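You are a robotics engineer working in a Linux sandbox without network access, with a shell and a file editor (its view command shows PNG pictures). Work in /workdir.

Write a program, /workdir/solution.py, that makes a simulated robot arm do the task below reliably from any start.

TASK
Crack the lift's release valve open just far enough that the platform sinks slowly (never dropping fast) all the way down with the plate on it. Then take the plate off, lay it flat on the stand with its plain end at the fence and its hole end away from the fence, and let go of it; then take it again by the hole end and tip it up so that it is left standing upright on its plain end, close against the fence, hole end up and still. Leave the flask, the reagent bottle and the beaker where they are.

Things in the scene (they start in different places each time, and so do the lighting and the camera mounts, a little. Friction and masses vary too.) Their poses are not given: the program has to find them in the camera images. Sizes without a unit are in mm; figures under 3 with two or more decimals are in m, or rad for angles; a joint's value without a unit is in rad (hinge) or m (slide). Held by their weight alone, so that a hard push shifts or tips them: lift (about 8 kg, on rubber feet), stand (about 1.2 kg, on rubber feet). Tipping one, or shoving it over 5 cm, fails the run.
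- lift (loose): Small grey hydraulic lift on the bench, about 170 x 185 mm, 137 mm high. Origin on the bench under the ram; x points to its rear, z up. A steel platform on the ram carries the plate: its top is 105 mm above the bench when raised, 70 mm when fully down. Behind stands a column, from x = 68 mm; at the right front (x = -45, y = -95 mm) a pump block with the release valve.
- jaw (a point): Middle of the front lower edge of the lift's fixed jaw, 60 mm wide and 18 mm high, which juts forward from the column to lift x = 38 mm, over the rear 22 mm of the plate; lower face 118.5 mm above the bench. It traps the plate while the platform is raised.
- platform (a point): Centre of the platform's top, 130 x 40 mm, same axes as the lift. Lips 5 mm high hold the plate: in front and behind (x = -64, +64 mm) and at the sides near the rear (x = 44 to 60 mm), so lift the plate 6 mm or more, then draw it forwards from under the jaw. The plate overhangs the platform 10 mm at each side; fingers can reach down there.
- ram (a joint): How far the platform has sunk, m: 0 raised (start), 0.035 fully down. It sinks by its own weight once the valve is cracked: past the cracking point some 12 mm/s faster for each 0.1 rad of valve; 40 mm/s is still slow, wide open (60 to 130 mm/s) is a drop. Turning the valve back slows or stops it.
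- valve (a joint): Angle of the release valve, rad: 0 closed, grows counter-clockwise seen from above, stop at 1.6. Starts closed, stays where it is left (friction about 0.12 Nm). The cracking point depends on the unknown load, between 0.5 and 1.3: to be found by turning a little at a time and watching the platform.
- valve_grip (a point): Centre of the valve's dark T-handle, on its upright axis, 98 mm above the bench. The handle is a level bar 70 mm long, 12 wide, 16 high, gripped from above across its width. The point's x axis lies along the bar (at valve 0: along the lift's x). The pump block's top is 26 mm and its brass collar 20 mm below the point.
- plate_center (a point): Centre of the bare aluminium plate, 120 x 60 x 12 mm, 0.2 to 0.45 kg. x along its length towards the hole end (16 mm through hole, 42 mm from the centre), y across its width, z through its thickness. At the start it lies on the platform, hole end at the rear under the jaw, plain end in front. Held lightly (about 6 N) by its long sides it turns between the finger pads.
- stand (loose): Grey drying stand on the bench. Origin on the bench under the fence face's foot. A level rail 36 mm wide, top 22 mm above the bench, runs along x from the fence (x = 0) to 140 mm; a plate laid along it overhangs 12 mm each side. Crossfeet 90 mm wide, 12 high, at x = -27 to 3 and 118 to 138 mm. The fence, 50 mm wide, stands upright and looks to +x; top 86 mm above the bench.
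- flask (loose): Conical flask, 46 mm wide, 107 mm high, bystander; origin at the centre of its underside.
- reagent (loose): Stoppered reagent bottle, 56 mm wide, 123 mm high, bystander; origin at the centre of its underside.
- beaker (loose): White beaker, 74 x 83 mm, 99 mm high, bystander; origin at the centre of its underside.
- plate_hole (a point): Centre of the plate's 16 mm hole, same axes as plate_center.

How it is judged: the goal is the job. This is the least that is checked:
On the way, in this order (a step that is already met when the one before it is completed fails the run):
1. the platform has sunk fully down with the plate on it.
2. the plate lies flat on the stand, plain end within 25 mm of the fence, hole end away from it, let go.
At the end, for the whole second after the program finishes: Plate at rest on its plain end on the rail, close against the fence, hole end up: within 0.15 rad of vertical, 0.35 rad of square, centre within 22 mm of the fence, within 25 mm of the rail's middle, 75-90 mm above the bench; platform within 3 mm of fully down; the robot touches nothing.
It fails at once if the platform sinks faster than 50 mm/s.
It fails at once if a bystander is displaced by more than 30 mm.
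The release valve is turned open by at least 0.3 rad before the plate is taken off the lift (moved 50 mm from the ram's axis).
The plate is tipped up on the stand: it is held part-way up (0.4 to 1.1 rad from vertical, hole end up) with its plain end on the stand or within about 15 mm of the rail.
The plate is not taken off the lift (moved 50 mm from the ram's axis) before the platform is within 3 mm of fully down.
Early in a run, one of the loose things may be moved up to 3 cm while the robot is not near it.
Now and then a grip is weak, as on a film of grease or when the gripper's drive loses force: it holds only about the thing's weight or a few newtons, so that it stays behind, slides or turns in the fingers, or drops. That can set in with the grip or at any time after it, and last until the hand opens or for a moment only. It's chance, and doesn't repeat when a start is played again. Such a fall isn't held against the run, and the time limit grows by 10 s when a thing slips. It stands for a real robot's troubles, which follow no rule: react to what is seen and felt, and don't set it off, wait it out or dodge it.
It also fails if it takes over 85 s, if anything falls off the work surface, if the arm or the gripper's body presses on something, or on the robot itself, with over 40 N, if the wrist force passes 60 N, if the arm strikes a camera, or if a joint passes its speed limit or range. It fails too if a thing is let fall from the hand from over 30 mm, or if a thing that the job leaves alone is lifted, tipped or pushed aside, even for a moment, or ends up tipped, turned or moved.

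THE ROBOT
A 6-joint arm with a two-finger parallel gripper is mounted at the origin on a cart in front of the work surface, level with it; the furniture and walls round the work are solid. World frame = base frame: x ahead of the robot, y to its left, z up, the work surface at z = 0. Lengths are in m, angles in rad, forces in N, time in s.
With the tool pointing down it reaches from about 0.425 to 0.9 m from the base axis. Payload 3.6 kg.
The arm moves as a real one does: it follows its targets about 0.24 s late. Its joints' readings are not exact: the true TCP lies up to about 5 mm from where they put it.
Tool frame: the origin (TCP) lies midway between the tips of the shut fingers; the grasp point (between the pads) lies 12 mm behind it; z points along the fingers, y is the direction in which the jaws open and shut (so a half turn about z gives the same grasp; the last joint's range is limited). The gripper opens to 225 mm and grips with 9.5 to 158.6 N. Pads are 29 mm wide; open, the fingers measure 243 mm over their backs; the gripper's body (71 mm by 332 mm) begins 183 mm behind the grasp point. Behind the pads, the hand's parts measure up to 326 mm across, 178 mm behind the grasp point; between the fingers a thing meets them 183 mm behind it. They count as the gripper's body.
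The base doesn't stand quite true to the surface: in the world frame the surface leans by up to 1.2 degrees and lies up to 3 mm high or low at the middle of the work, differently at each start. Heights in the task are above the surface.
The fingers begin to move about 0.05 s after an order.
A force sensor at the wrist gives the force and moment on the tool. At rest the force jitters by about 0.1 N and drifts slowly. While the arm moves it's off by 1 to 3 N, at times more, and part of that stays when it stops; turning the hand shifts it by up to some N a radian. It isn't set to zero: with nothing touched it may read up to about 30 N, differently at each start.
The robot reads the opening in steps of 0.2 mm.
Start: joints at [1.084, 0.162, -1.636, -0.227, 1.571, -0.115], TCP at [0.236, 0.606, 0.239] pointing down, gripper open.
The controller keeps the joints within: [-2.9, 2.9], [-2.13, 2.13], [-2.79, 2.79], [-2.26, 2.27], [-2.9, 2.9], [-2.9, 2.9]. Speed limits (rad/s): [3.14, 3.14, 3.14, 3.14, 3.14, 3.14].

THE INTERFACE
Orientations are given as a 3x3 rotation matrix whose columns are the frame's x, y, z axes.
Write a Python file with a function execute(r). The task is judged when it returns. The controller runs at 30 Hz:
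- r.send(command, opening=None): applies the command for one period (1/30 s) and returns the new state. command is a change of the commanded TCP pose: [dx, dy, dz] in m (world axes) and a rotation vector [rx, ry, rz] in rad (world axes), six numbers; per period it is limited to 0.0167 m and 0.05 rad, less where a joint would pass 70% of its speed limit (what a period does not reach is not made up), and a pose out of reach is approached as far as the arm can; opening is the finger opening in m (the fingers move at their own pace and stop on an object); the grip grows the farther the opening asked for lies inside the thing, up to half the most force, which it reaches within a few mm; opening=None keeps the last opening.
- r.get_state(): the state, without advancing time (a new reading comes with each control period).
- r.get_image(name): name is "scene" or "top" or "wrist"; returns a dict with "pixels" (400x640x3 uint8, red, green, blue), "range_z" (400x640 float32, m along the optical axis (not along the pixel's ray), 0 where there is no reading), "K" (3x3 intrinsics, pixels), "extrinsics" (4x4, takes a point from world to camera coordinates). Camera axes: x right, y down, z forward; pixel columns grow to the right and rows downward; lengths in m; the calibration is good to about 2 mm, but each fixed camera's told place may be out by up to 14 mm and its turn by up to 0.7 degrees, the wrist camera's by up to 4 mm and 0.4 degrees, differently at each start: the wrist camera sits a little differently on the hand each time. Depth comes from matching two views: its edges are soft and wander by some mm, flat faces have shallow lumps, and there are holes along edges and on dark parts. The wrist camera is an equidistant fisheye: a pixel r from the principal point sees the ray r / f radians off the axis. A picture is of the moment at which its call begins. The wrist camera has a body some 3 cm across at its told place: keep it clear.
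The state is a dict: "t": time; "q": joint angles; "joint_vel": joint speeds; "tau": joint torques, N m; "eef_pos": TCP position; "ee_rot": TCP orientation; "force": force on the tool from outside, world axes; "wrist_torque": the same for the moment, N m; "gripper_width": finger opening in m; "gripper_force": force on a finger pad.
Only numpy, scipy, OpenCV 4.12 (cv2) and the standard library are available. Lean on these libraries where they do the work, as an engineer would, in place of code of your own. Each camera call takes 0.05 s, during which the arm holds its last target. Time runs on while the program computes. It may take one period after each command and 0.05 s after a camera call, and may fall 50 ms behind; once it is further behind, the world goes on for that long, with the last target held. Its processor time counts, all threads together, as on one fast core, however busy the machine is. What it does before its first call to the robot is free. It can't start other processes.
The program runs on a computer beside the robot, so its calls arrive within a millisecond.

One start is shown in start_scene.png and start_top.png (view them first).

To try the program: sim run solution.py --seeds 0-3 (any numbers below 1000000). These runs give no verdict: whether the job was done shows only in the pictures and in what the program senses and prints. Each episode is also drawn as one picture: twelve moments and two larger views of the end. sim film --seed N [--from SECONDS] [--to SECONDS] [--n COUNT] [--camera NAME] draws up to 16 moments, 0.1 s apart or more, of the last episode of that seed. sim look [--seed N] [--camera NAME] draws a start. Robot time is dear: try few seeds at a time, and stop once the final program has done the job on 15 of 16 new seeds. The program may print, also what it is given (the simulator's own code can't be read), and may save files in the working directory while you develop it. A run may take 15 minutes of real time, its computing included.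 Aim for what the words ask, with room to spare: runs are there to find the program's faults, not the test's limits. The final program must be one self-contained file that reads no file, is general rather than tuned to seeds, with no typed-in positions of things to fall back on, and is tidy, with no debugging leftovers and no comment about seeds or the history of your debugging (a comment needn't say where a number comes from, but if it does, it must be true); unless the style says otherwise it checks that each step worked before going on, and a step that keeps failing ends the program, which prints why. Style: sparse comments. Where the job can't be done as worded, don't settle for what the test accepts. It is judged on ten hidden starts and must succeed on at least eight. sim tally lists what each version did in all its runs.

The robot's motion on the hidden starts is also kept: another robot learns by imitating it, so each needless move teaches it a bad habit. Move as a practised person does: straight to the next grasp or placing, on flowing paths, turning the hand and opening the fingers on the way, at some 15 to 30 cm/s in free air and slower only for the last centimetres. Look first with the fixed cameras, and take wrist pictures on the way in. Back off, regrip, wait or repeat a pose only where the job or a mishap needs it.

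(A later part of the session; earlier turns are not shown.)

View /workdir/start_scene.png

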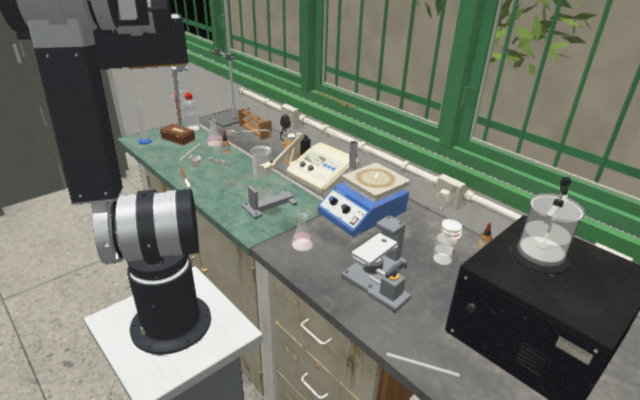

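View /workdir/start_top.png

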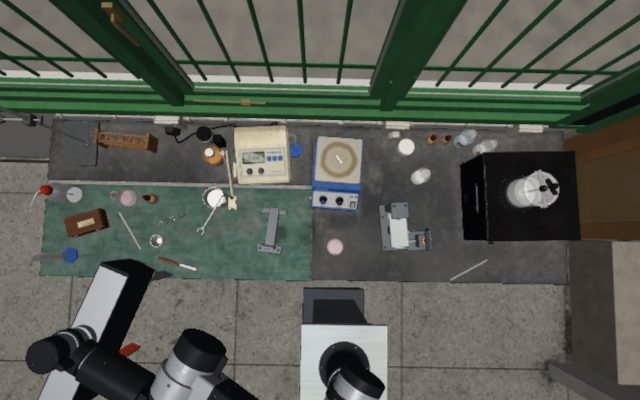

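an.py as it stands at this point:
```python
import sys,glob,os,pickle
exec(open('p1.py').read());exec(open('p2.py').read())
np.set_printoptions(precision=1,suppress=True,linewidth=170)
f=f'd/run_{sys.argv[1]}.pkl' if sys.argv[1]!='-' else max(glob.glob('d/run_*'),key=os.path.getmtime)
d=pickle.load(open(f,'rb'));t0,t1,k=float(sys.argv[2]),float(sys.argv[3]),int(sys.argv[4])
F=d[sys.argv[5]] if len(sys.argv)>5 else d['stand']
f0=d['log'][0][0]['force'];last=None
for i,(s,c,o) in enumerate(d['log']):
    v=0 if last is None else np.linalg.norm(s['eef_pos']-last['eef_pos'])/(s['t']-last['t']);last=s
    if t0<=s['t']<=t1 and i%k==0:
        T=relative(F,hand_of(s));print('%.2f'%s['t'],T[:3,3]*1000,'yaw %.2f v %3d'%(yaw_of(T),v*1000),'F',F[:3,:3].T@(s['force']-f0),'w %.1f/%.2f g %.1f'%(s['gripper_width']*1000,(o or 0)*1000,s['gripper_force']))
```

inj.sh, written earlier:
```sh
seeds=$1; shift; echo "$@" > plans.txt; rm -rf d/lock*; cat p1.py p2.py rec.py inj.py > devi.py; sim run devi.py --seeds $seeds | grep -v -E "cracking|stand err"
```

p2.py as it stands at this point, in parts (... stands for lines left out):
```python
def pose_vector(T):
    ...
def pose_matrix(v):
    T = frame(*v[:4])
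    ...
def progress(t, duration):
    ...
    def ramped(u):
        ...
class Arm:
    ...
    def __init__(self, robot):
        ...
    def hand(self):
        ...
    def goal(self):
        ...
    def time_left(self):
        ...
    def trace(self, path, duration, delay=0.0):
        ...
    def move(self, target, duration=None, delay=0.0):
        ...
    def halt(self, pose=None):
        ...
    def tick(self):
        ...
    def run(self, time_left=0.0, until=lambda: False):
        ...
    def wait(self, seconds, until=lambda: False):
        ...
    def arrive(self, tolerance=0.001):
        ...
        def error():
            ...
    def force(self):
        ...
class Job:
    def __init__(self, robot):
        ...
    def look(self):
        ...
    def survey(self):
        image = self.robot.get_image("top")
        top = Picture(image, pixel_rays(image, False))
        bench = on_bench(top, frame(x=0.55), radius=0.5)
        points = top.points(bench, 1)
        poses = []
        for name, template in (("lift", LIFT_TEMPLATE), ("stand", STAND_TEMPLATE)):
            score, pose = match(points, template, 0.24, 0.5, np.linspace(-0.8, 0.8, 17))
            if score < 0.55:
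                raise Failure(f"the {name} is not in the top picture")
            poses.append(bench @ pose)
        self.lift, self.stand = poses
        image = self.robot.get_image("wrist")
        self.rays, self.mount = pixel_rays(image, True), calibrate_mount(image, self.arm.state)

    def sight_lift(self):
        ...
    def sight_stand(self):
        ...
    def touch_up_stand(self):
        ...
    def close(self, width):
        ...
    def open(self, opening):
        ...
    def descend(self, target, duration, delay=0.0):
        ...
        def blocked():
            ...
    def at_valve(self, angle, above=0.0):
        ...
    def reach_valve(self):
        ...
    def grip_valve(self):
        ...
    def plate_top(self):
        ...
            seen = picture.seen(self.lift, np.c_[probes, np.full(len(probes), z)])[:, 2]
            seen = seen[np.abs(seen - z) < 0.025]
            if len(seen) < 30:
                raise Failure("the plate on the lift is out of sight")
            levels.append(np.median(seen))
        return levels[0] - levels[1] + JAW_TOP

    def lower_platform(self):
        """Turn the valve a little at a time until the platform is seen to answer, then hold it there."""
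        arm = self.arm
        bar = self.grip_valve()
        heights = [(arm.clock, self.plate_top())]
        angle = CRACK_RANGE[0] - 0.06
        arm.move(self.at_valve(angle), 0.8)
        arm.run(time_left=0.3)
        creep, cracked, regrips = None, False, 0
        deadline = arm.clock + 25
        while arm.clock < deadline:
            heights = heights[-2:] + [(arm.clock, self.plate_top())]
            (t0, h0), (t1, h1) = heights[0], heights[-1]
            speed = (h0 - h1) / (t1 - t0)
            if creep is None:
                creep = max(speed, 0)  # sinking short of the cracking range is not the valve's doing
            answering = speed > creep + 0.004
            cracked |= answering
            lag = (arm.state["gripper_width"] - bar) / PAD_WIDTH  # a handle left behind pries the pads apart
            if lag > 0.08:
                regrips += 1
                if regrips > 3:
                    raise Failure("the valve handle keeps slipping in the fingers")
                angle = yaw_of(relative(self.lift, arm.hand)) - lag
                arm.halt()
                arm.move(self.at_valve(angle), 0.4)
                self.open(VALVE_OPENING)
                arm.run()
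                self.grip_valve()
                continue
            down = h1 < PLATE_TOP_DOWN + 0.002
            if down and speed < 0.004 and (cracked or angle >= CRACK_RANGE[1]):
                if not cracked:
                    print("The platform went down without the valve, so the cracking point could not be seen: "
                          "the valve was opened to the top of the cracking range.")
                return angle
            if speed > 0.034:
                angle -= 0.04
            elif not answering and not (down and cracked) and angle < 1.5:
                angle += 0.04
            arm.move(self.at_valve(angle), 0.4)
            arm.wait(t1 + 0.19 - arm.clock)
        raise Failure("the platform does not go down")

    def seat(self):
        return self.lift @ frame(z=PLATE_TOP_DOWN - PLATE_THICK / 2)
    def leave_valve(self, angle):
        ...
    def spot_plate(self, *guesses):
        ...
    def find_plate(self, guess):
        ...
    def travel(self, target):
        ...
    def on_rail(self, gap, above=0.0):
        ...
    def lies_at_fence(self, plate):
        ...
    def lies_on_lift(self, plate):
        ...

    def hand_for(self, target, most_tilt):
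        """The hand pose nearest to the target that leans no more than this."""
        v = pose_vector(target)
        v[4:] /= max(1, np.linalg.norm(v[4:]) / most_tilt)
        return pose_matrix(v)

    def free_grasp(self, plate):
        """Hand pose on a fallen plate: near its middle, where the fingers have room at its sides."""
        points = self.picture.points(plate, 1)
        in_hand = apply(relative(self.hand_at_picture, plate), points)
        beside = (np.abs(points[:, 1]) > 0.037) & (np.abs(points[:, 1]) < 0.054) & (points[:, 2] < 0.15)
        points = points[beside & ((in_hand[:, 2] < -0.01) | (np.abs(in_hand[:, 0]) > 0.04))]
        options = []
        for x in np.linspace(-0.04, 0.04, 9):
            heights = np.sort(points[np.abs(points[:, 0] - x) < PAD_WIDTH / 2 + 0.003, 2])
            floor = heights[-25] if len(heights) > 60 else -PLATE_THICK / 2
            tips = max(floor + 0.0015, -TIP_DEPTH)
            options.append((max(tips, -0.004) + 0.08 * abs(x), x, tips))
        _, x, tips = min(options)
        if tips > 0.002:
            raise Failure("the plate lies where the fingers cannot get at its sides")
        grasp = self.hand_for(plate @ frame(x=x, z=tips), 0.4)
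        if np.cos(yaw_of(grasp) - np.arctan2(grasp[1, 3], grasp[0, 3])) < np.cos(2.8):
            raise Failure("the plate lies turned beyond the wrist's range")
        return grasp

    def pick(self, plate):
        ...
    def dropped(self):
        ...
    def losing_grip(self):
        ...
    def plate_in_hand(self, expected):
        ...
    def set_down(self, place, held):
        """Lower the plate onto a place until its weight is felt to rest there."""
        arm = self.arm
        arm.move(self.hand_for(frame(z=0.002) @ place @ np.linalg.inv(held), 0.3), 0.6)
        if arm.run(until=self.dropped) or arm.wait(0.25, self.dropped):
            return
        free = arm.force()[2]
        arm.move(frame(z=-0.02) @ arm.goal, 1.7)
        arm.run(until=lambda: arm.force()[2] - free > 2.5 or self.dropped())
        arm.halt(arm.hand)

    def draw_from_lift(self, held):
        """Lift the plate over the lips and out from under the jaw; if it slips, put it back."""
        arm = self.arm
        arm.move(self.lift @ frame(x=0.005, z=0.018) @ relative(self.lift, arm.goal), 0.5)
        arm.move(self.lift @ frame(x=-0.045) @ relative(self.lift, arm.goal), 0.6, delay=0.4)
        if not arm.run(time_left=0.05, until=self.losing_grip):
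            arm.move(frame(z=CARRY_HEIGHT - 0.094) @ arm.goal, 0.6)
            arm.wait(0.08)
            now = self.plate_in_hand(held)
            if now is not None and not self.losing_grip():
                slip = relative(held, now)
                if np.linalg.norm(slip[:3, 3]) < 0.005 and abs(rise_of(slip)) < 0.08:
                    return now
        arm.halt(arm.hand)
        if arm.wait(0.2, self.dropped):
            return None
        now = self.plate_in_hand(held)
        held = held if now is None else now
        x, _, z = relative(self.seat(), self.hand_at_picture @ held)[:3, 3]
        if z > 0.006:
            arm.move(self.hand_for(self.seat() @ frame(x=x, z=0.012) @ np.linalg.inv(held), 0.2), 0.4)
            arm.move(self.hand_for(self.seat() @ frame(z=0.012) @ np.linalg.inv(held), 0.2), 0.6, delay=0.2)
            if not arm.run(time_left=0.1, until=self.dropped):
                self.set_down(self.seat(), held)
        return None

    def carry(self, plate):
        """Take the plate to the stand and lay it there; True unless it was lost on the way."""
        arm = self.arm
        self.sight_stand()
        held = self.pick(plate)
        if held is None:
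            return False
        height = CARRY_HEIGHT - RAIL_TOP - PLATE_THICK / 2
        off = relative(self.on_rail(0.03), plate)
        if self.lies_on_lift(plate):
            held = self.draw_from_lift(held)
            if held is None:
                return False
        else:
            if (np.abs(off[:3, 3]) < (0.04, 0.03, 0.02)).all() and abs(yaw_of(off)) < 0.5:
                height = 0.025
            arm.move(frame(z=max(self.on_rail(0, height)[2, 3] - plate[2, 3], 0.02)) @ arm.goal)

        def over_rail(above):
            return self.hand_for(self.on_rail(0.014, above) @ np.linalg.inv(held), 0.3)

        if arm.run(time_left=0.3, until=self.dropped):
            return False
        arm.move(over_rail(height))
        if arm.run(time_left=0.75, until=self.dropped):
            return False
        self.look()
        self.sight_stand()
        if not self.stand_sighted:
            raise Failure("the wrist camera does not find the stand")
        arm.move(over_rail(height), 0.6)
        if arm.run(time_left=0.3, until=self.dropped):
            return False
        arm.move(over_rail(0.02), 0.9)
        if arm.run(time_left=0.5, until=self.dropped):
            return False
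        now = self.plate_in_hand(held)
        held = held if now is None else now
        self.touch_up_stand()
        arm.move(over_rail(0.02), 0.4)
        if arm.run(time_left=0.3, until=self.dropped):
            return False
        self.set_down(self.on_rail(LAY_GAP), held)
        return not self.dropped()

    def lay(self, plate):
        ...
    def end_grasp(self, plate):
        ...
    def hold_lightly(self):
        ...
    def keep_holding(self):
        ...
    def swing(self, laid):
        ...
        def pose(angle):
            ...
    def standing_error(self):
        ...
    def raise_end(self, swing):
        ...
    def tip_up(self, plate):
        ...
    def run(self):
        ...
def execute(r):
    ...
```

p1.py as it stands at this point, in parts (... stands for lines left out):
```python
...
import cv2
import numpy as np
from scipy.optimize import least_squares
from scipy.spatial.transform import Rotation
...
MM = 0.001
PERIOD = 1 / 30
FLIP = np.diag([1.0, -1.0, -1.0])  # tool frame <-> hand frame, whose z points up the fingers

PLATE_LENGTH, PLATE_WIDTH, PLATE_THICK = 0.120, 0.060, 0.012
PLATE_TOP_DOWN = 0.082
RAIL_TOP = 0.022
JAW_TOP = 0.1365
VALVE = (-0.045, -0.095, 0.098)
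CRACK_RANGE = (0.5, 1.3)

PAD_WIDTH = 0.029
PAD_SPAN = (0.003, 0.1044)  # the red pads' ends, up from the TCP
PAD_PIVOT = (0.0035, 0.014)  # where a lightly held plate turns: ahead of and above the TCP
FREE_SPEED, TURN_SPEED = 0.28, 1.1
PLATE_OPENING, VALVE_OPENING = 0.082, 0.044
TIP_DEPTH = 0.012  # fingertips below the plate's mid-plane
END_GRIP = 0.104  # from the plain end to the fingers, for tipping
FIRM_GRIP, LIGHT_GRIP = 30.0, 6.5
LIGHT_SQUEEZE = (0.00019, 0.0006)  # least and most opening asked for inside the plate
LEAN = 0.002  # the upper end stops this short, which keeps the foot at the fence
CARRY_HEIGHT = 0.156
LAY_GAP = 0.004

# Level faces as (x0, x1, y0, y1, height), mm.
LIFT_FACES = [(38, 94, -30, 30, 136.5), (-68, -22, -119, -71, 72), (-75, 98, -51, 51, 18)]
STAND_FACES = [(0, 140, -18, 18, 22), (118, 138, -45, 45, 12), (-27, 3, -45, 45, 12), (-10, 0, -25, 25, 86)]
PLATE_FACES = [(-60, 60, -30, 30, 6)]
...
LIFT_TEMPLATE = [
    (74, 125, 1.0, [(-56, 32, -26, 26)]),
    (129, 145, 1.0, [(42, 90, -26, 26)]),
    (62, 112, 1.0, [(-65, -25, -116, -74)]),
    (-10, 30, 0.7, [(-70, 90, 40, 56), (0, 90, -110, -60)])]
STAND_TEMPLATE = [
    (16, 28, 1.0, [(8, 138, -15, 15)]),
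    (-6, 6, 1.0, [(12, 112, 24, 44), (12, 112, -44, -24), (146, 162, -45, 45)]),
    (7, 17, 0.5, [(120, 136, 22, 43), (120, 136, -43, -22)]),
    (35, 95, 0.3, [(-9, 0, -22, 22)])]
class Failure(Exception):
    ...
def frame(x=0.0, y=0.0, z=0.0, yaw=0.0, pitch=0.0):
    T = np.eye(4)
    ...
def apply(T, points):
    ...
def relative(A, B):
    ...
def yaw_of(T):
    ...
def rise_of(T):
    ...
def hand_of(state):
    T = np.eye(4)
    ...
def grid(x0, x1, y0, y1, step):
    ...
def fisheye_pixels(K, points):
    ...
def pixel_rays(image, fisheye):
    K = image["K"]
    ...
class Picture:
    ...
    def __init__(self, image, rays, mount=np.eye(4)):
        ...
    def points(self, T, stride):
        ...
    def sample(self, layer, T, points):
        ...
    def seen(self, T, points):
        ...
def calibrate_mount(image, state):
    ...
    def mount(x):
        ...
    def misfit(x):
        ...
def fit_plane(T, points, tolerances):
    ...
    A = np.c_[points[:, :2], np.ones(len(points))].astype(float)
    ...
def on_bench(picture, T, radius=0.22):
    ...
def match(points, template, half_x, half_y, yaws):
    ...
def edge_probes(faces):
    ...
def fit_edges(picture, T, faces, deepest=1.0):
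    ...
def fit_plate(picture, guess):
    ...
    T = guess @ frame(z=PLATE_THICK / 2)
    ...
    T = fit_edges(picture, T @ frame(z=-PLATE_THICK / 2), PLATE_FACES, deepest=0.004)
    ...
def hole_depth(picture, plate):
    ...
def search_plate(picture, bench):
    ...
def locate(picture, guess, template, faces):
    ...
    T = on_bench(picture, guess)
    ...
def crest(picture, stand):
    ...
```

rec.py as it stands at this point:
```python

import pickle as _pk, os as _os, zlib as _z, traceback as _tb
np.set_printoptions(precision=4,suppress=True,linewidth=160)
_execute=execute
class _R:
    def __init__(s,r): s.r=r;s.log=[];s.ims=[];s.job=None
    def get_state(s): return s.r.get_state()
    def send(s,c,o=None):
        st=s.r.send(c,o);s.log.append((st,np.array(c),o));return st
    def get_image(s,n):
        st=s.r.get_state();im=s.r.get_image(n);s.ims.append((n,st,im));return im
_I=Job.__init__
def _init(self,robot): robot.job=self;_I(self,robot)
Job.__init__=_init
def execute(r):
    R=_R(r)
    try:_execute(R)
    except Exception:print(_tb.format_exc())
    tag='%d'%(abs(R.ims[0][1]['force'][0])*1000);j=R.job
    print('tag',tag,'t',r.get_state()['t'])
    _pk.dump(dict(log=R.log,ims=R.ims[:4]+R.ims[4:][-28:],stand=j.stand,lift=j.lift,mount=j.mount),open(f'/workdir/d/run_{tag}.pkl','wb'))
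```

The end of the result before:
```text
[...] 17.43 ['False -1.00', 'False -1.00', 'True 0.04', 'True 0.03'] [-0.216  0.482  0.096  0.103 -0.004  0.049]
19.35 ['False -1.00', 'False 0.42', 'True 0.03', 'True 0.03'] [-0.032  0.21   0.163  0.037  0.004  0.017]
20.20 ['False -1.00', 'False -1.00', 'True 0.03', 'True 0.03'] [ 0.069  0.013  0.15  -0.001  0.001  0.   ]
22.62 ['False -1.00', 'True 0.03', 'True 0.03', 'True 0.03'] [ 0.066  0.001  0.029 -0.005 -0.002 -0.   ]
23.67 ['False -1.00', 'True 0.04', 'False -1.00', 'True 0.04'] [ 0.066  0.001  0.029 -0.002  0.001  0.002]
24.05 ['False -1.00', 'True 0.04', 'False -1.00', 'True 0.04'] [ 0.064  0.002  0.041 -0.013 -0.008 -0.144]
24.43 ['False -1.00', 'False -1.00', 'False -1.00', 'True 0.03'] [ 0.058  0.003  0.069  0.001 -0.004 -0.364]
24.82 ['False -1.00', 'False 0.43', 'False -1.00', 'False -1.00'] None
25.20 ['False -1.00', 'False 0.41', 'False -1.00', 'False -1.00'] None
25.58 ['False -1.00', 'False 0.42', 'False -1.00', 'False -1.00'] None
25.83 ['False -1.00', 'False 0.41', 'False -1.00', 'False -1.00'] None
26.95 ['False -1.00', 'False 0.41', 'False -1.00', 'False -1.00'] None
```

```bash
cd /workdir; sed -i '/global DBG/d' p1.py; sed -i 's/"cracking|stand err"/"stand err"/' inj.sh; rm d/run_*; bash inj.sh 11-18 draw_from_lift,1.4,9,60.05 draw_from_lift,1.8,9,60.05 draw_from_lift,2.2,9,60.05 draw_from_lift,2.55,9,60.05 draw_from_lift,2.9,9,60.05 draw_from_lift,3.3,9,60.05 draw_from_lift,3.7,9,60.05 raise_end,1.8,9,60.1 | cut -c1-150
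```

```text
seed 11: ran (32.02 s)
  peaks (forces smoothed over 0.04 s; joint_speed as a share of its limit): {'wrist_N': 18.87, 'joint_speed': 0.51}
  printed:
    The platform went down without the valve, so the cracking point could not be seen: the valve was opened to the top of the cracking range.
    plate 12.8 [ 0.0862 -0.4831  0.0486  0.0135  0.0079 -0.0068]
    INJECT draw_from_lift,2.2,9,60.05 at 16.4
    The plate slipped or was not gripped: taking it again.
    plate 17.4 [ 0.0914 -0.3203 -0.0221  1.2447  0.0028 -0.0085]
    plate 26.4 [ 0.0058  0.0014  0.0015 -0.0012 -0.0018 -0.0018]
    final 0.0020806845799088477 0.0008239196538925297
    The plate stands upright against the fence.
    tag 8302 t 30.7167
seed 12: ran (30.6 s, 0.05 s of it while the program computed)
  peaks (forces smoothed over 0.04 s; joint_speed as a share of its limit): {'wrist_N': 16.28, 'joint_speed': 0.49}
  printed:
    The platform went down without the valve, so the cracking point could not be seen: the valve was opened to the top of the cracking range.
    plate 11.2 [-0.1398  0.4321  0.049  -0.0212  0.      0.011 ]
    INJECT draw_from_lift,1.8,9,60.05 at 14.3
    The plate slipped or was not gripped: taking it again.
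    plate 15.4 [-0.0927  0.3287 -0.0114 -1.5948  0.1657 -0.0027]
    plate 24.9 [ 0.0045  0.0003  0.0008 -0.0013 -0.0065 -0.0019]
    final 0.0009623365998268126 -4.904997348784135e-05
    The plate stands upright against the fence.
    tag 4389 t 29.25
seed 13: ran (32.5 s, 0.05 s of it while the program computed)
  peaks (forces smoothed over 0.04 s; joint_speed as a share of its limit): {'wrist_N': 10.02, 'joint_speed': 0.48}
  printed:
    The platform went down without the valve, so the cracking point could not be seen: the valve was opened to the top of the cracking range.
    plate 11.1 [-0.252   0.444   0.0382  0.1029 -0.0022  0.0114]
    INJECT draw_from_lift,1.4,9,60.05 at 13.8
    The plate slipped or was not gripped: taking it again.
    plate 16.1 [-0.286   0.4424  0.0415  0.005  -0.0086  0.0682]
    The plate slipped or was not gripped: taking it again.
    plate 19.9 [-0.2664  0.4814  0.0519  0.0073 -0.0046  0.0609]
    plate 26.9 [ 0.0043  0.0006  0.001  -0.0009 -0.0055 -0.0002]
    final 0.00043201172351837146 0.00044288206100465133
    The plate stands upright against the fence.
    tag 2705 t 31.15
seed 14: ran (30.02 s, 0.05 s of it while the program computed)
  peaks (forces smoothed over 0.04 s; joint_speed as a share of its limit): {'wrist_N': 9.94, 'joint_speed': 0.39}
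  printed:
    plate 9.0 [-0.1157  0.473   0.0455  0.1437  0.002  -0.0017]
    INJECT draw_from_lift,2.55,9,60.05 at 12.9
    The plate slipped or was not gripped: taking it again.
    plate 16.3 [-0.1448  0.1873 -0.0217  0.6421 -0.0022 -0.0091]
    plate 24.4 [ 0.0052  0.0003  0.0016  0.0005 -0.0004  0.0003]
    final 0.003903021156787872 0.0008293883800506718
    The plate stands upright against the fence.
    tag 6862 t 28.6667
seed 15: ran (25.72 s)
  peaks (forces smoothed over 0.04 s; joint_speed as a share of its limit): {'wrist_N': 9.32, 'joint_speed': 0.5}
  printed:
    The platform went down without the valve, so the cracking point could not be seen: the valve was opened to the top of the cracking range.
    plate 12.8 [ 0.0252 -0.444   0.0426 -0.0907  0.0024 -0.0038]
    INJECT draw_from_lift,2.9,9,60.05 at 17.0
    plate 20.1 [ 0.0042  0.0008  0.001  -0.0004 -0.0019 -0.0004]
    final 0.0011658138185739516 0.00035036075115205123
    The plate stands upright against the fence.
    tag 2405 t 24.4167
seed 16: stopped at 18.61 s: the arm or the gripper's body pressed on something with over 40 N (gripper body/arm wrist3 on mixing_jar_c2) (18.61 s)
  peaks (forces smoothed over 0.04 s; joint_speed as a share of its limit): {'wrist_N': 43.22, 'joint_speed': 0.48}
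  printed:
    The platform went down without the valve, so the cracking point could not be seen: the valve was opened to the top of the cracking range.
    plate 11.3 [ 0.0039  0.4757  0.0446 -0.2598  0.012  -0.0012]
    INJECT draw_from_lift,3.3,9,60.05 at 15.9
    The plate slipped or was not gripped: taking it again.
    plate 17.0 [ 0.0136 -0.0677 -0.0155 -0.1285  0.2097 -0.0244]
seed 17: ran (31.22 s)
  peaks (forces smoothed over 0.04 s; joint_speed as a share of its limit): {'wrist_N': 24.67, 'joint_speed': 0.5}
  printed:
    The platform went down without the valve, so the cracking point could not be seen: the valve was opened to the top of the cracking range.
    plate 12.9 [ 0.0153 -0.5031  0.048  -0.0576 -0.0007 -0.0077]
    INJECT draw_from_lift,3.7,9,60.05 at 17.9
    The plate slipped or was not gripped: taking it again.
    plate 19.0 [ 0.0095  0.0705 -0.021   0.1819  0.0039  0.0008]
    plate 25.6 [ 0.0046  0.0007  0.0014  0.0011  0.002  -0.0011]
    final 0.0003226404599845408 0.0007669972181320317
    The plate stands upright against the fence.
    tag 13893 t 29.9167
seed 18: ran (29.9 s)
  peaks (forces smoothed over 0.04 s; joint_speed as a share of its limit): {'wrist_N': 14.9, 'joint_speed': 0.47}
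  printed:
    The platform went down without the valve, so the cracking point could not be seen: the valve was opened to the top of the cracking range.
    plate 11.2 [-0.084   0.4628  0.0638 -0.1721  0.0022  0.0015]
    plate 18.6 [ 0.0052  0.0001  0.0012  0.0006 -0.0066 -0.0001]
    INJECT raise_end,1.8,9,60.1 at 21.0
    The plate did not follow the fingers up: starting the tip again.
    plate 21.8 [ 0.01   -0.002   0.0006 -0.0076  0.0006  0.0009]
    final 0.00012860452383756625 0.0006616460084915288
    The plate stands upright against the fence.
    tag 5919 t 28.6
seed 11 drawn, picture: /workdir/pics/film_37_11.png
seed 12 drawn, picture: /workdir/pics/film_37_12.png
seed 13 drawn, picture: /workdir/pics/film_37_13.png
seed 14 drawn, picture: /workdir/pics/film_37_14.png
seed 15 drawn, picture: /workdir/pics/film_37_15.png
seed 16 drawn, picture: /workdir/pics/film_37_16.png
seed 17 drawn, picture: /workdir/pics/film_37_17.png
seed 18 drawn, picture: /workdir/pics/film_37_18.png
8 run
```

```bash
cd /workdir; python3 an.py 6862 3.6 7.5 6 lift | cut -c1-60; cat > t4.py <<'E'
import sys,glob,os,pickle,time
exec(open('p1.py').read());exec(open('p2.py').read())
for f in glob.glob('d/run_*'):
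  d=pickle.load(open(f,'rb'));rays=pixel_rays(d['ims'][-1][2],True);j=Job.__new__(Job);j.lift=d['lift'];o=[]
  im=d['ims'][0][2];p=Picture(im,pixel_rays(im,False));q=p.points(on_bench(p,j.lift),1);o.append((0,round(1000*float(np.median(q[(np.abs(q[:,0]+.01)<.02)&(np.abs(q[:,1])<.012),2])),1)))
  for n,s,im in d['ims'][2:]:
    if s['t']>8:break
    j.look=lambda:Picture(im,rays,d['mount'])
    try:o.append((round(s['t'],2),round(float(j.plate_top())*1000,1)))
    except Failure:pass
  print(f,o[:18])
E
python3 t4.py
```

View /workdir/pics/film_37_16.png

```text
3.63 [-44.6 -95.1  89.8] yaw -0.00 v   1 F [-0.4  0.6 -0.1] 
3.88 [-44.6 -95.5  89.7] yaw -0.00 v   0 F [-1.3 -9.   2.9] 
4.08 [-44.6 -95.5  89.7] yaw -0.00 v   0 F [-1.4 -9.   2.9] 
4.28 [-44.6 -95.4  89.7] yaw 0.05 v   0 F [-1.6 -7.8  2.7] w
4.53 [-44.6 -95.4  89.7] yaw 0.26 v   0 F [-0.8 -3.7  2.3] w
4.78 [-44.6 -95.3  89.7] yaw 0.40 v   0 F [-1.8 -0.8  2.4] w
5.03 [-44.7 -95.2  89.7] yaw 0.47 v   0 F [-2.6 -2.2  2.4] w
5.33 [-44.7 -95.2  89.7] yaw 0.51 v   0 F [-2.5 -3.9  2.8] w
5.58 [-44.7 -95.2  89.7] yaw 0.52 v   0 F [-2.4 -5.1  2.9] w
5.83 [-44.7 -95.2  89.7] yaw 0.52 v   0 F [-2.5 -5.1  2.9] w
6.08 [-44.7 -95.2  89.7] yaw 0.52 v   0 F [-2.5 -5.2  3. ] w
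6.33 [-44.7 -95.2  89.7] yaw 0.52 v   0 F [-2.4 -5.1  3. ] w
6.63 [-44.7 -95.2  89.7] yaw 0.52 v   0 F [-2.5 -5.1  2.9] w
6.88 [-44.7 -95.2  89.7] yaw 0.52 v   0 F [-2.4 -5.1  2.9] w
7.13 [-44.7 -95.2  89.7] yaw 0.52 v   0 F [-2.5 -5.1  3. ] w
7.33 [-44.7 -95.1  89.7] yaw 0.52 v   0 F [-3.2 -4.3  3. ] w
d/run_6862.pkl [(0, 117.7), (1.6, 116.6), (2.25, 116.4), (5.03, 108.6), (5.25, 104.4), (5.47, 100.3), (5.68, 96.2), (5.9, 91.7), (6.12, 87.8), (6.33, 83.8), (6.55, 81.8), (6.77, 81.8), (6.98, 81.6)]
d/run_5919.pkl [(0, 106.5), (1.57, 94.7), (2.22, 89.0), (7.6, 81.8), (7.82, 81.8)]
d/run_2705.pkl [(0, 92.2), (1.5, 82.2), (2.15, 81.9), (6.88, 82.0), (7.1, 81.7), (7.32, 82.0), (7.53, 81.9), (7.75, 81.8), (7.97, 82.1)]
d/run_2405.pkl [(0, 91.6), (3.17, 82.0), (3.82, 82.0), (7.68, 81.9), (7.9, 81.9)]
d/run_4389.pkl [(0, 82.3), (1.57, 82.3), (2.22, 82.2), (6.52, 81.9), (6.73, 82.1), (6.95, 81.9), (7.17, 82.1), (7.38, 82.0), (7.6, 81.9), (7.82, 81.9)]
d/run_13893.pkl [(0, 83.2), (3.33, 82.0), (3.98, 81.7)]
d/run_8302.pkl [(0, 101.9), (3.23, 81.7), (3.88, 82.0)]
```

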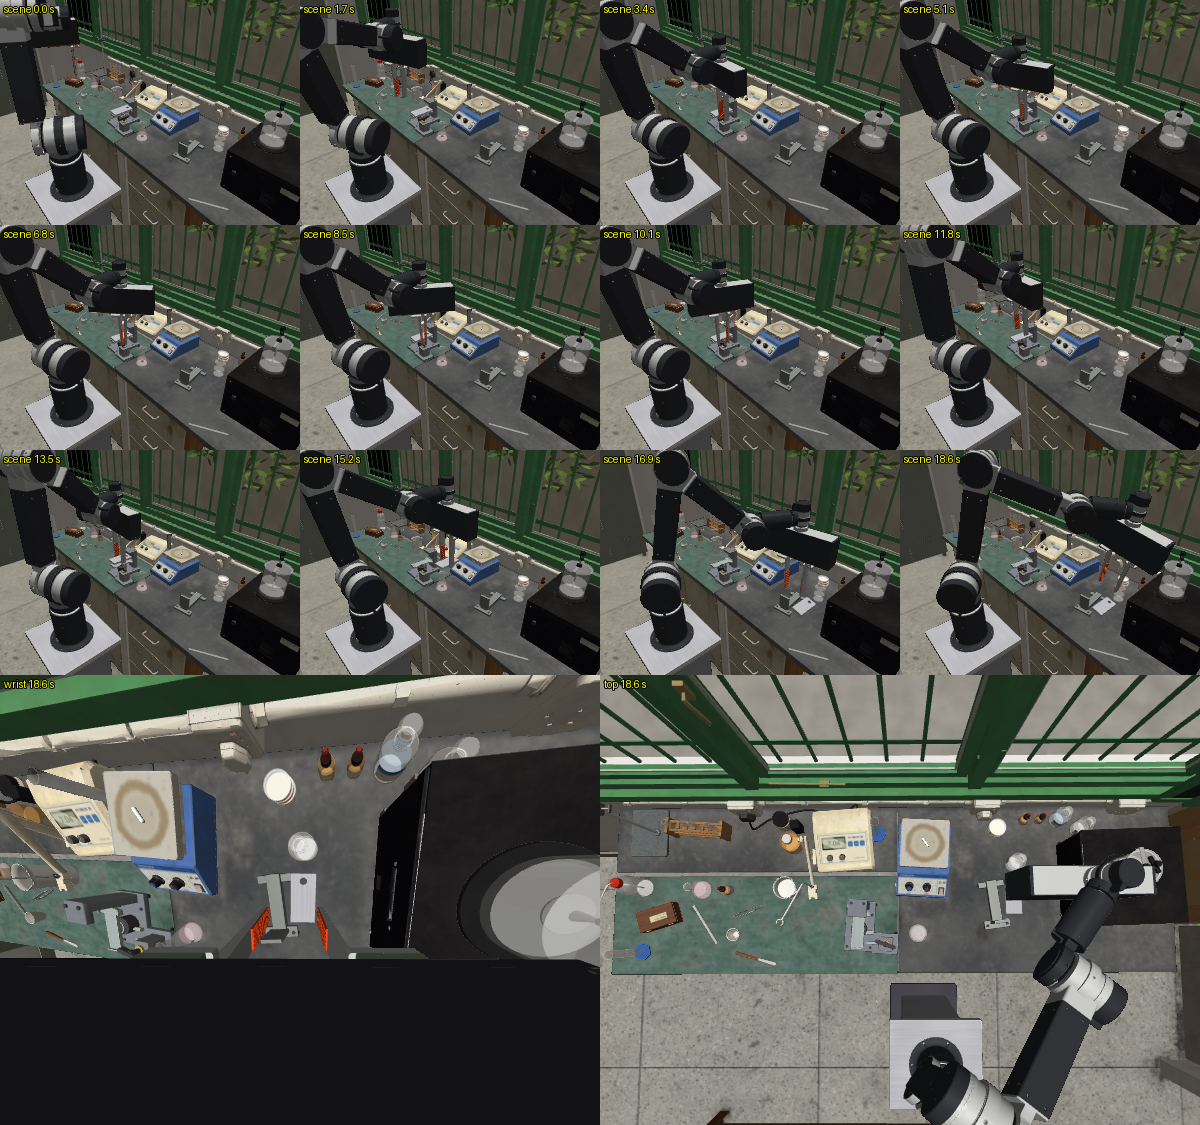

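```bash
cd /workdir; python3 - <<'E'
s=open('p2.py').read()
a=s.index("    def lower_platform(");b=s.index("    def seat(")
s=s[:a]+'''    def lower_platform(self):
        """Turn the valve a little at a time, from shut, and only while the platform is hardly sinking."""
        arm = self.arm
        bar = self.grip_valve()
        angle, regrips, heights = 0.0, 0, []
        deadline = arm.clock + 30
        while arm.clock < deadline:
            heights = heights[-2:] + [(arm.clock, self.plate_top())]
            (t0, h0), (t1, h1) = heights[0], heights[-1]
            speed = (h0 - h1) / max(t1 - t0, PERIOD)
            down = h1 < PLATE_TOP_DOWN + 0.0012
            lag = (arm.state["gripper_width"] - bar) / PAD_WIDTH  # a handle left behind pries the pads apart
            if lag > 0.06:
                regrips += 1
                if regrips > 3:
                    raise Failure("the valve handle keeps slipping in the fingers")
                angle = max(yaw_of(relative(self.lift, arm.hand)) - lag, 0)
                arm.halt()
                arm.move(self.at_valve(angle), 0.4)
                self.open(VALVE_OPENING)
                arm.arrive()
                arm.wait(0.25)
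                self.grip_valve()
                heights = []
            elif down and angle >= VALVE_OPEN:
                return angle
            elif down:
                print(f"The platform was down with the valve at {angle:.2f} rad: opening it to {VALVE_OPEN} rad.")
                angle = VALVE_OPEN
                arm.move(self.at_valve(angle), 1.0)
                arm.run()
            else:
                if speed > 0.034:
                    angle = max(angle - 0.04, 0)
                elif speed < 0.005 and len(heights) > 1:
                    angle = min(angle + 0.04, 1.55)
                arm.move(self.at_valve(angle), 0.4)
                arm.wait(t1 + 0.19 - arm.clock)
        raise Failure("the platform does not go down")

'''+s[b:]
s=s.replace('''        self.lift, self.stand = poses
''','''        self.lift, self.stand = poses
        self.stand_from_top = self.stand
        self.clutter = apply(bench, points[(points[:, 2] > 0.11) & (points[:, 2] < 0.42) & (np.abs(points[:, 0]) < 0.3)])
''').replace("        self.stand_from_top = self.stand\n","")
s=s.replace('''        grasp = self.hand_for(plate @ frame(x=x, z=tips), 0.4)
        if np.cos(yaw_of(grasp) - np.arctan2(grasp[1, 3], grasp[0, 3])) < np.cos(2.8):
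            raise Failure("the plate lies turned beyond the wrist's range")
        return grasp
''','''        if np.cos(yaw_of(plate) - np.arctan2(plate[1, 3], plate[0, 3])) < np.cos(2.8):
            raise Failure("the plate lies turned beyond the wrist's range")
        for most_tilt in (0.4, 0.2, 0.1, 0.02):
            grasp = self.hand_for(plate @ frame(x=x, z=tips), most_tilt)
            if not any(self.body_blocked(frame(z=z) @ grasp) for z in (0, 0.07, 0.14)):
                return grasp
        raise Failure("the plate lies where the gripper's body has no room")
''')
s=s.replace('''    def free_grasp(''','''    def body_blocked(self, hand):
        x, y, z = apply(np.linalg.inv(hand), self.clutter).T
        return ((np.abs(x) < 0.045) & (np.abs(y) < 0.176) & (z > 0.19)).sum() > 15

    def free_grasp(''')
open('p2.py','w').write(s)
s=open('p1.py').read()
s=s.replace("CRACK_RANGE = (0.5, 1.3)","VALVE_OPEN = 0.5  # the least angle the valve is left at")
open('p1.py','w').write(s)
E
cat > t5.py <<'E'
exec(open('p1.py').read());exec(open('p2.py').read())
import collections
class Fake:
    def __init__(s,crack,gain,ram):
        s.t=0;s.cmd=0;s.q=collections.deque([0]*4);s.yaw=0;s.ram=ram;s.crack=crack;s.gain=gain;s.peak=0
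    def get_state(s): return dict(t=s.t,eef_pos=np.array([.455,-.095,.089]),ee_rot=frame(yaw=s.yaw)[:3,:3]@FLIP,gripper_width=.012,gripper_force=70,force=np.zeros(3))
    def adv(s,dt):
        s.t+=dt;s.q.append(s.cmd);s.yaw+=(s.q.popleft()-s.yaw)*min(1,dt/.12)
        v=max(0,s.yaw-s.crack)*s.gain
        if s.ram<.035:s.peak=max(s.peak,v);s.ram=min(.035,s.ram+v*dt)
    def send(s,c,o): s.cmd+=c[5];s.adv(1/30);return s.get_state()
rng=np.random.default_rng(0);print_=print;print=lambda *a:None
for gain in (.12,.16):
  o=[]
  for crack in (-.05,-.03,-.01,.02,.1,.22,.36,.5,.73,1.0,1.3):
    f=Fake(crack,gain,max(0,-crack)*gain*5);j=Job(f);j.lift=frame(.5)
    def top():
        h=.117-f.ram+rng.normal()*.00015;f.adv(.05);j.arm.tick();return h
    j.plate_top=top;a=j.lower_platform();o.append('%.2f: %.2f %2.0fmm/s %.0fs'%(crack,a,f.peak*1000,f.t))
  print_(gain,' | '.join(o))
E
python3 t5.py; python3 an.py 2705 13.6 23 4 lift | cut -c1-110
cat > scan.py <<'E'
E
cat p1.py p2.py > scan.py; cat >> scan.py <<'E'
def execute(r):
    im=r.get_image('top');p=Picture(im,pixel_rays(im,False));b=on_bench(p,frame(x=.55),.5);pts=p.points(b,1)
    s,L=match(pts,LIFT_TEMPLATE,.24,.5,np.linspace(-.8,.8,17));s2,S=match(pts,STAND_TEMPLATE,.24,.5,np.linspace(-.8,.8,17));q=p.points(on_bench(p,b@L),1)
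    print('H',round(1000*float(np.median(q[(np.abs(q[:,0]+.01)<.02)&(np.abs(q[:,1])<.012),2]))),np.r_[s,pose_vector(b@L)[[0,1,3]],s2,pose_vector(b@S)[[0,1,3]]].round(2))
E
sim run scan.py --seeds 20-51 | grep -E "^seed.*:|H " | grep -v drawn | paste - - | cut -c1-130
```

```text
0.12 -0.05: 0.50  6mm/s 2s | -0.03: 0.50 18mm/s 3s | -0.01: 0.50 20mm/s 4s | 0.02: 0.50 22mm/s 4s | 0.10: 0.50 22mm/s 5s | 0.22: 0.50 22mm/s 5s | 0.36: 0.52 19mm/s 5s | 0.50: 0.68 22mm/s 6s | 0.73: 0.92 23mm/s 7s | 1.00: 1.16 19mm/s 8s | 1.30: 1.48 22mm/s 10s
0.16 -0.05: 0.50  0mm/s 1s | -0.03: 0.50 20mm/s 3s | -0.01: 0.50 27mm/s 3s | 0.02: 0.50 22mm/s 4s | 0.10: 0.50 29mm/s 4s | 0.22: 0.50 29mm/s 5s | 0.36: 0.52 26mm/s 5s | 0.50: 0.68 29mm/s 5s | 0.73: 0.88 24mm/s 7s | 1.00: 1.16 26mm/s 8s | 1.30: 1.48 29mm/s 10s
13.67 [-37.7  -0.3  84.8] yaw -0.00 v  33 F [ 0.7  0.6 -4.6] w 59.5/54.00 g 79.3
13.80 [-44.4  -3.4  89.6] yaw -0.00 v  85 F [-0.8 -0.8 -6. ] w 59.5/54.00 g 79.3
13.93 [-44.9  -3.2 108.5] yaw -0.00 v 161 F [ 0.8  0.7 -1.5] w 59.5/60.05 g 79.3
14.07 [-44.4  -4.  127.3] yaw -0.01 v 122 F [-1.1  2.3  2.7] w 60.0/60.05 g 0.0
14.20 [-38.5 -13.8 137.5] yaw -0.01 v 138 F [-1.1  3.6 -0.4] w 60.0/60.05 g 0.0
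14.33 [-24.9 -33.8 143.3] yaw -0.01 v 213 F [ 0.1  1.5 -1. ] w 57.2/54.00 g 0.0
14.47 [ -6.1 -59.6 148.8] yaw -0.02 v 248 F [ 2.8 -2.4  0.6] w 57.5/82.00 g 0.0
14.60 [  4.9 -79.5 150.1] yaw -0.02 v 122 F [ 3.7 -2.6 -0.6] w 73.6/82.00 g 0.0
14.73 [  8.  -88.2 149.2] yaw -0.02 v  46 F [ 0.6 -0.2  0.4] w 81.5/82.00 g 0.0
14.87 [  8.9 -91.8 148.5] yaw -0.02 v  17 F [ 0.4  0.2 -0.1] w 82.0/82.00 g 0.0
15.05 [  9.2 -93.3 148.1] yaw -0.02 v   4 F [0.5 0.4 0. ] w 82.0/82.00 g 0.0
15.18 [  8.8 -93.8 148.2] yaw -0.02 v  11 F [ 0.9  0.8 -0.4] w 82.0/82.00 g 0.0
15.32 [  3.7 -96.1 150. ] yaw -0.02 v  68 F [ 0.2 -0.1 -2.9] w 82.0/82.00 g 0.0
15.45 [ -4.2 -97.8 162.5] yaw -0.00 v 148 F [ 1.8  0.6 -1.7] w 82.0/82.00 g 0.0
15.58 [-15.5 -97.9 184.7] yaw 0.02 v 202 F [ 0.8  0.3 -0.6] w 82.0/82.00 g 0.0
15.72 [-27.7 -97.9 208.1] yaw 0.05 v 185 F [0.9 0.8 0.9] w 82.0/82.00 g 0.0
15.85 [-36.8 -98.2 224.7] yaw 0.07 v 112 F [-0.3  0.6  1.6] w 82.0/82.00 g 0.0
15.98 [-40.9 -97.9 233.2] yaw 0.08 v  52 F [0.1 0.6 0.4] w 82.0/82.00 g 0.0
16.17 [-42.2 -96.6 238. ] yaw 0.09 v  15 F [ 1.  -0.  -0.1] w 82.0/82.00 g 0.0
16.30 [-42.3 -96.  239.1] yaw 0.09 v   7 F [ 0.4  0.5 -0.4] w 82.0/82.00 g 0.0
16.43 [-42.3 -95.7 239.7] yaw 0.09 v   3 F [ 0.5  0.3 -0. ] w 82.0/82.00 g 0.0
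16.57 [-42.7 -95.1 239.7] yaw 0.09 v  10 F [ 0.9 -0.4 -0.1] w 82.0/82.00 g 0.0
16.70 [-41.8 -90.2 237.4] yaw 0.09 v  76 F [ 0.4 -1.4  1.4] w 82.0/82.00 g 0.0
16.83 [-36.7 -75.9 228.9] yaw 0.06 v 167 F [-0.4 -0.7  1.8] w 82.0/82.00 g 0.0
16.97 [-33.9 -54.2 210.9] yaw 0.02 v 230 F [ 2.  -0.3  0.7] w 82.0/82.00 g 0.0
17.10 [-31.6 -31.  190.7] yaw -0.03 v 222 F [ 0.2  1.9 -0.4] w 82.0/82.00 g 0.0
17.23 [-30.7 -13.3 173.6] yaw -0.07 v 157 F [ 0.4  1.8 -0.3] w 82.0/82.00 g 0.0
17.37 [-29.3  -2.8 160.2] yaw -0.09 v 122 F [ 1.6  1.8 -1.4] w 82.0/82.00 g 0.0
17.50 [-29.1   0.7 146. ] yaw -0.09 v  98 F [ 0.7  0.5 -1. ] w 82.0/82.00 g 0.0
17.68 [-30.7   1.9 133.7] yaw -0.10 v  43 F [ 0.9  0.6 -1. ] w 82.0/82.00 g 0.0
17.82 [-31.4   2.  130.1] yaw -0.10 v  23 F [-0.1  0.1  0.2] w 82.0/82.00 g 0.0
17.95 [-31.8   2.  125. ] yaw -0.10 v  52 F [-0.2  0.2  1.3] w 82.0/82.00 g 0.0
18.08 [-32.6   2.1 113.6] yaw -0.10 v 104 F [1.1 0.1 1.6] w 82.0/82.00 g 0.0
18.22 [-33.7   2.1  97.4] yaw -0.10 v 126 F [ 0.1  0.  -0.7] w 82.0/82.00 g 0.0
18.35 [-34.9   1.9  82.4] yaw -0.10 v  99 F [ 0.6  1.9 -1.3] w 82.0/82.00 g 0.0
18.48 [-35.7   1.9  73.6] yaw -0.10 v  46 F [ 0.8 -0.1 -1.3] w 82.0/82.00 g 0.0
18.62 [-35.8   2.   70.3] yaw -0.10 v  14 F [ 0.8  0.5 -0.4] w 82.0/54.00 g 0.0
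18.75 [-35.8   2.   69.3] yaw -0.10 v   4 F [0.6 0.6 0.2] w 71.6/54.00 g 0.0
18.88 [-35.8   2.   69. ] yaw -0.10 v   1 F [0.3 0.2 1.4] w 59.5/54.00 g 79.3
19.02 [-35.7   2.1  69. ] yaw -0.10 v   0 F [ 0.3 -0.   2.2] w 59.5/54.00 g 79.3
19.15 [-36.5   1.4  68.7] yaw -0.10 v  33 F [2.6 3.  0.6] w 59.8/54.00 g 17.9
19.28 [-39.8  -1.2  76.1] yaw -0.10 v 108 F [ 1.   0.7 -2.7] w 59.8/54.00 g 17.6
19.42 [-38.9  -0.2  95.9] yaw -0.10 v 162 F [ 1.4  1.3 -0.4] w 55.3/82.00 g 0.0
19.55 [-38.5   0.3 114.5] yaw -0.10 v 112 F [-0.   0.3  1.5] w 65.3/82.00 g 0.0
19.68 [-38.5   0.5 123.9] yaw -0.10 v  54 F [0.7 0.  0.5] w 80.0/82.00 g 0.0
19.82 [-37.8   1.  128.6] yaw -0.10 v  26 F [0.5 0.5 0.5] w 81.8/82.00 g 0.0
20.00 [-37.2   1.4 131.2] yaw -0.10 v   9 F [0.9 0.8 0.1] w 82.0/82.00 g 0.0
20.13 [-36.9   1.3 131.7] yaw -0.10 v   0 F [ 0.7  0.3 -0.5] w 82.0/82.00 g 0.0
20.27 [-36.2   1.8 132.2] yaw -0.10 v  29 F [0.2 0.  0.7] w 82.0/82.00 g 0.0
20.40 [-33.6   2.5 125.6] yaw -0.10 v 104 F [ 1.1 -0.8  1.7] w 82.0/82.00 g 0.0
20.53 [-34.    1.  108.6] yaw -0.10 v 135 F [ 1.5  0.7 -0.4] w 82.0/82.00 g 0.0
20.67 [-34.3  -0.4  91.5] yaw -0.10 v 118 F [ 0.9  0.3 -1.7] w 82.0/82.00 g 0.0
20.80 [-35.   -0.9  79.9] yaw -0.10 v  70 F [ 0.5  0.6 -1.2] w 82.0/82.00 g 0.0
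20.93 [-36.4  -1.   73.5] yaw -0.10 v  36 F [ 0.9  1.1 -0.5] w 82.0/82.00 g 0.0
21.07 [-37.3  -1.2  70.8] yaw -0.10 v  15 F [ 0.8  0.6 -0.2] w 82.0/82.00 g 0.0
21.20 [-37.8  -1.3  69.6] yaw -0.10 v   6 F [0.6 0.8 0.1] w 75.6/54.00 g 0.0
21.33 [-38.   -1.4  69.2] yaw -0.10 v   3 F [0.6 1.8 1.4] w 59.5/54.00 g 82.0
21.47 [-38.   -1.3  69.1] yaw -0.10 v   0 F [0.2 0.3 2.5] w 59.5/54.00 g 79.3
21.60 [-38.   -1.3  69.1] yaw -0.10 v   0 F [2.4 1.3 3.5] w 59.8/54.00 g 34.6
21.73 [-42.5  -4.1  72.6] yaw -0.10 v  77 F [-0.3 -0.6 -5.5] w 59.8/54.00 g 34.0
21.87 [-42.   -3.5  90.4] yaw -0.10 v 154 F [ 1.6  0.1 -2.9] w 59.8/54.00 g 34.0
22.00 [-41.4  -3.2 111. ] yaw -0.10 v 144 F [ 1.3  1.2 -0.3] w 59.8/54.00 g 34.0
22.13 [-39.5  -7.2 124.9] yaw -0.10 v  96 F [ 0.5  1.4 -2.1] w 59.8/54.00 g 34.0
22.27 [-32.8 -19.6 132.8] yaw -0.10 v 147 F [ 0.   2.6 -3.1] w 59.8/54.00 g 34.0
22.40 [-17.1 -40.7 140.4] yaw -0.10 v 234 F [1.1 2.1 0.5] w 59.8/54.00 g 34.0
22.53 [ -2.3 -71.  142.2] yaw -0.10 v 264 F [ 0.2  1.5 -2.1] w 59.8/54.00 g 34.0
22.67 [  12.9 -104.1  142.8] yaw -0.10 v 275 F [ 0.8  0.3 -3.6] w 59.8/54.00 g 34.0
22.80 [  27.6 -138.2  142.9] yaw -0.10 v 278 F [ 0.   1.7 -2.7] w 59.8/54.00 g 34.0
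22.93 [  41.4 -172.5  142.9] yaw -0.10 v 277 F [ 0.8 -0.2 -1.5] w 59.8/54.00 g 34.0
seed 20: ran (1.35 s)	    H 90 [ 0.88  0.45  0.25 -0.    0.78  0.48 -0.21  0.2 ]
seed 21: ran (1.35 s)	    H 93 [ 0.86  0.52 -0.18 -0.2   0.86  0.48  0.33 -0.2 ]
seed 22: ran (1.35 s)	    H 90 [ 0.83  0.45  0.31  0.    0.84  0.49 -0.21  0.1 ]
seed 23: ran (1.35 s)	    H 99 [ 0.86  0.5  -0.2  -0.2   0.76  0.47  0.29 -0.1 ]
seed 24: ran (1.35 s)	    H 82 [ 0.84  0.45  0.31  0.    0.8   0.48 -0.19 -0.1 ]
seed 25: ran (1.35 s)	    H 83 [ 0.86  0.47 -0.22  0.    0.78  0.43  0.27  0.1 ]
seed 26: ran (1.35 s)	    H 98 [ 0.83  0.48 -0.2   0.1   0.83  0.46  0.3  -0.2 ]
seed 27: ran (1.35 s)	    H 102 [ 0.82  0.48  0.29  0.    0.82  0.51 -0.21 -0.1 ]
seed 28: ran (1.35 s)	    H 87 [ 0.82  0.51 -0.16 -0.2   0.75  0.43  0.29  0.2 ]
seed 29: ran (1.35 s)	    H 82 [ 0.8   0.47 -0.19 -0.1   0.83  0.43  0.26 -0.1 ]
seed 30: ran (1.4 s, 0.05 s of it while the program computed)	    H 102 [ 0.84  0.47 -0.2  -0.    0.76  0.46  0.29 -0.1 ]
seed 31: ran (1.35 s)	    H 82 [ 0.85  0.48  0.27  0.    0.83  0.53 -0.21 -0.1 ]
seed 32: ran (1.35 s)	    H 83 [ 0.79  0.47  0.33  0.    0.77  0.48 -0.17  0.1 ]
seed 33: ran (1.35 s)	    H 99 [ 0.82  0.46  0.28 -0.1   0.75  0.49 -0.19  0.  ]
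seed 34: ran (1.35 s)	    H 101 [ 0.85  0.47 -0.19  0.1   0.81  0.45  0.28  0.2 ]
seed 35: ran (1.35 s)	    H 96 [ 0.85  0.44  0.26  0.2   0.8   0.49 -0.2   0.2 ]
seed 36: ran (1.35 s)	    H 103 [ 0.81  0.47 -0.21 -0.1   0.84  0.46  0.28  0.1 ]
seed 37: ran (1.35 s)	    H 109 [ 0.83  0.45  0.28  0.1   0.78  0.51 -0.18 -0.2 ]
seed 38: ran (1.35 s)	    H 93 [ 0.83  0.51 -0.19 -0.    0.8   0.49  0.27 -0.  ]
seed 39: ran (1.35 s)	    H 82 [ 0.81  0.47  0.29 -0.1   0.78  0.51 -0.2  -0.1 ]
seed 40: ran (1.35 s)	    H 97 [ 0.83  0.45  0.3  -0.2   0.81  0.49 -0.2  -0.1 ]
seed 41: ran (1.35 s)	    H 97 [ 0.87  0.51 -0.17  0.1   0.82  0.46  0.29  0.  ]
seed 42: ran (1.35 s)	    H 99 [ 0.83  0.52 -0.2   0.    0.88  0.45  0.3   0.1 ]
seed 43: ran (1.35 s)	    H 118 [ 0.8   0.5  -0.21  0.2   0.8   0.46  0.28 -0.1 ]
seed 44: ran (1.35 s)	    H 88 [ 0.85  0.49 -0.2   0.2   0.83  0.45  0.31 -0.1 ]
seed 45: ran (1.35 s)	    H 96 [ 0.82  0.51 -0.2   0.1   0.82  0.47  0.29  0.1 ]
seed 46: ran (1.41 s, 0.06 s of it while the program computed)	    H 95 [ 0.84  0.51 -0.22 -0.    0.86  0.48  0.26  0.1 ]
seed 47: ran (1.35 s)	    H 82 [ 0.85  0.52 -0.17 -0.2   0.81  0.49  0.29  0.2 ]
seed 48: ran (1.35 s)	    H 83 [ 0.8   0.51 -0.2   0.    0.75  0.48  0.3   0.  ]
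seed 49: ran (1.35 s)	    H 88 [ 0.82  0.49 -0.19 -0.    0.76  0.47  0.26  0.2 ]
seed 50: ran (1.35 s)	    H 100 [ 0.86  0.5  -0.18  0.2   0.84  0.43  0.28 -0.  ]
seed 51: ran (1.35 s)	    H 103 [ 0.86  0.47  0.28 -0.2   0.81  0.51 -0.2   0.1 ]
```

```bash
cd /workdir; python3 - <<'E'
s=open('p2.py').read()
old=s[s.index("        arm.move(self.hand_for(frame(z=0.002) @ place"):s.index("    def draw_from_lift(")]
s=s.replace(old,'''
        def stopped(free, rise):
            return lambda: self.dropped() or arm.force()[2] - free > rise

        arm.move(self.hand_for(frame(z=0.002) @ place @ np.linalg.inv(held), 0.3), 0.6)
        if not arm.wait(arm.time_left + 0.25, stopped(arm.force()[2], 15)):
            arm.move(frame(z=-0.02) @ arm.goal, 1.9)
            arm.run(until=stopped(arm.force()[2], 2.5))
        arm.halt(arm.hand)

''')
s=s.replace('''plate[2, 3], 0.02)) @ arm.goal)
''','''plate[2, 3], 0.02)) @ arm.goal)
            if arm.run(time_left=0.3, until=self.losing_grip):
                arm.halt(arm.hand)
                self.set_down(plate, held)
                return False
''')
open('p2.py','w').write(s)
s=open('p1.py').read()
s=s.replace("FIRM_GRIP, LIGHT_GRIP = 30.0","FIRM_GRIP, LIGHT_GRIP = 55.0")
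open('p1.py','w').write(s)
s=open('rec.py').read()
s=s.replace("_I=Job.__init__",'''_PT=Job.plate_top;_H=[]
def _pt(self):
    h=_PT(self);_H.append((self.arm.state['t'],h,yaw_of(relative(self.lift,self.arm.hand))));return h
Job.plate_top=_pt
_I=Job.__init__''').replace("    print('tag'","    H=np.array(_H);print('valve: top at grip %.1f, last angle %.2f, peak speed %.0f'%(H[0,1]*1000,H[-1,2],1000*(-np.diff(H[:,1])/np.diff(H[:,0])).max()))\n    print('tag'")
open('rec.py','w').write(s)
E
cat p1.py p2.py rec.py > dev.py; rm d/run_*; sim run dev.py --seeds 14,37,43,50 | grep -v "stand err"
```

```text
seed 14: ran (24.62 s, 0.07 s of it while the program computed)
  peaks (forces smoothed over 0.04 s; joint_speed as a share of its limit): {'wrist_N': 9.83, 'joint_speed': 0.26}
  printed:
    The platform was down with the valve at 0.36 rad: opening it to 0.5 rad.
    plate 11.6 [-0.115   0.4731  0.0455  0.1353  0.0027 -0.0059]
    plate 19.1 [0.0047 0.0002 0.0016 0.0171 0.0003 0.0015]
    final 0.006479856610298157 0.0010121660232544072
    The plate stands upright against the fence.
    valve: top at grip 116.6, last angle 0.49, peak speed 14
    tag 6862 t 23.3167
seed 37: ran (20.2 s, 0.05 s of it while the program computed)
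  peaks (forces smoothed over 0.04 s; joint_speed as a share of its limit): {'wrist_N': 10.55, 'joint_speed': 0.28}
  printed:
    The platform was down with the valve at 0.00 rad: opening it to 0.5 rad.
    plate 6.8 [-0.2201  0.4418  0.0422  0.2812 -0.0047 -0.0048]
    plate 14.4 [ 0.0056  0.0004  0.001  -0.0026 -0.0018  0.0006]
    final 0.0011777794510126113 0.00015625822544099166
    The plate stands upright against the fence.
    valve: top at grip 81.9, last angle 0.48, peak speed -0
    tag 6855 t 18.85
seed 43: ran (26.52 s)
  peaks (forces smoothed over 0.04 s; joint_speed as a share of its limit): {'wrist_N': 17.53, 'joint_speed': 0.27}
  printed:
    The platform was down with the valve at 0.36 rad: opening it to 0.5 rad.
    plate 13.3 [-0.0174 -0.4849  0.0392  0.1338 -0.0096 -0.0049]
    plate 20.9 [ 0.005   0.001   0.0013  0.0041  0.0039 -0.0008]
    final 0.0014974992312490939 0.0006745951175689824
    The plate stands upright against the fence.
    valve: top at grip 116.7, last angle 0.48, peak speed 13
    tag 5750 t 25.2167
seed 50: ran (21.62 s)
  peaks (forces smoothed over 0.04 s; joint_speed as a share of its limit): {'wrist_N': 19.07, 'joint_speed': 0.28}
  printed:
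    The platform was down with the valve at 0.00 rad: opening it to 0.5 rad.
    plate 8.4 [ 0.0123 -0.4584  0.0478  0.1791  0.0117 -0.0093]
    plate 16.0 [ 0.0053  0.0009  0.0013 -0.0004  0.0003 -0.0019]
    final 0.0012311931289732455 0.0006170468330383427
    The plate stands upright against the fence.
    valve: top at grip 81.9, last angle 0.47, peak speed -0
    tag 4720 t 20.3167
seed 14 drawn, picture: /workdir/pics/film_73_14.png
seed 37 drawn, picture: /workdir/pics/film_73_37.png
seed 43 drawn, picture: /workdir/pics/film_73_43.png
seed 50 drawn, picture: /workdir/pics/film_73_50.png
4 run
```

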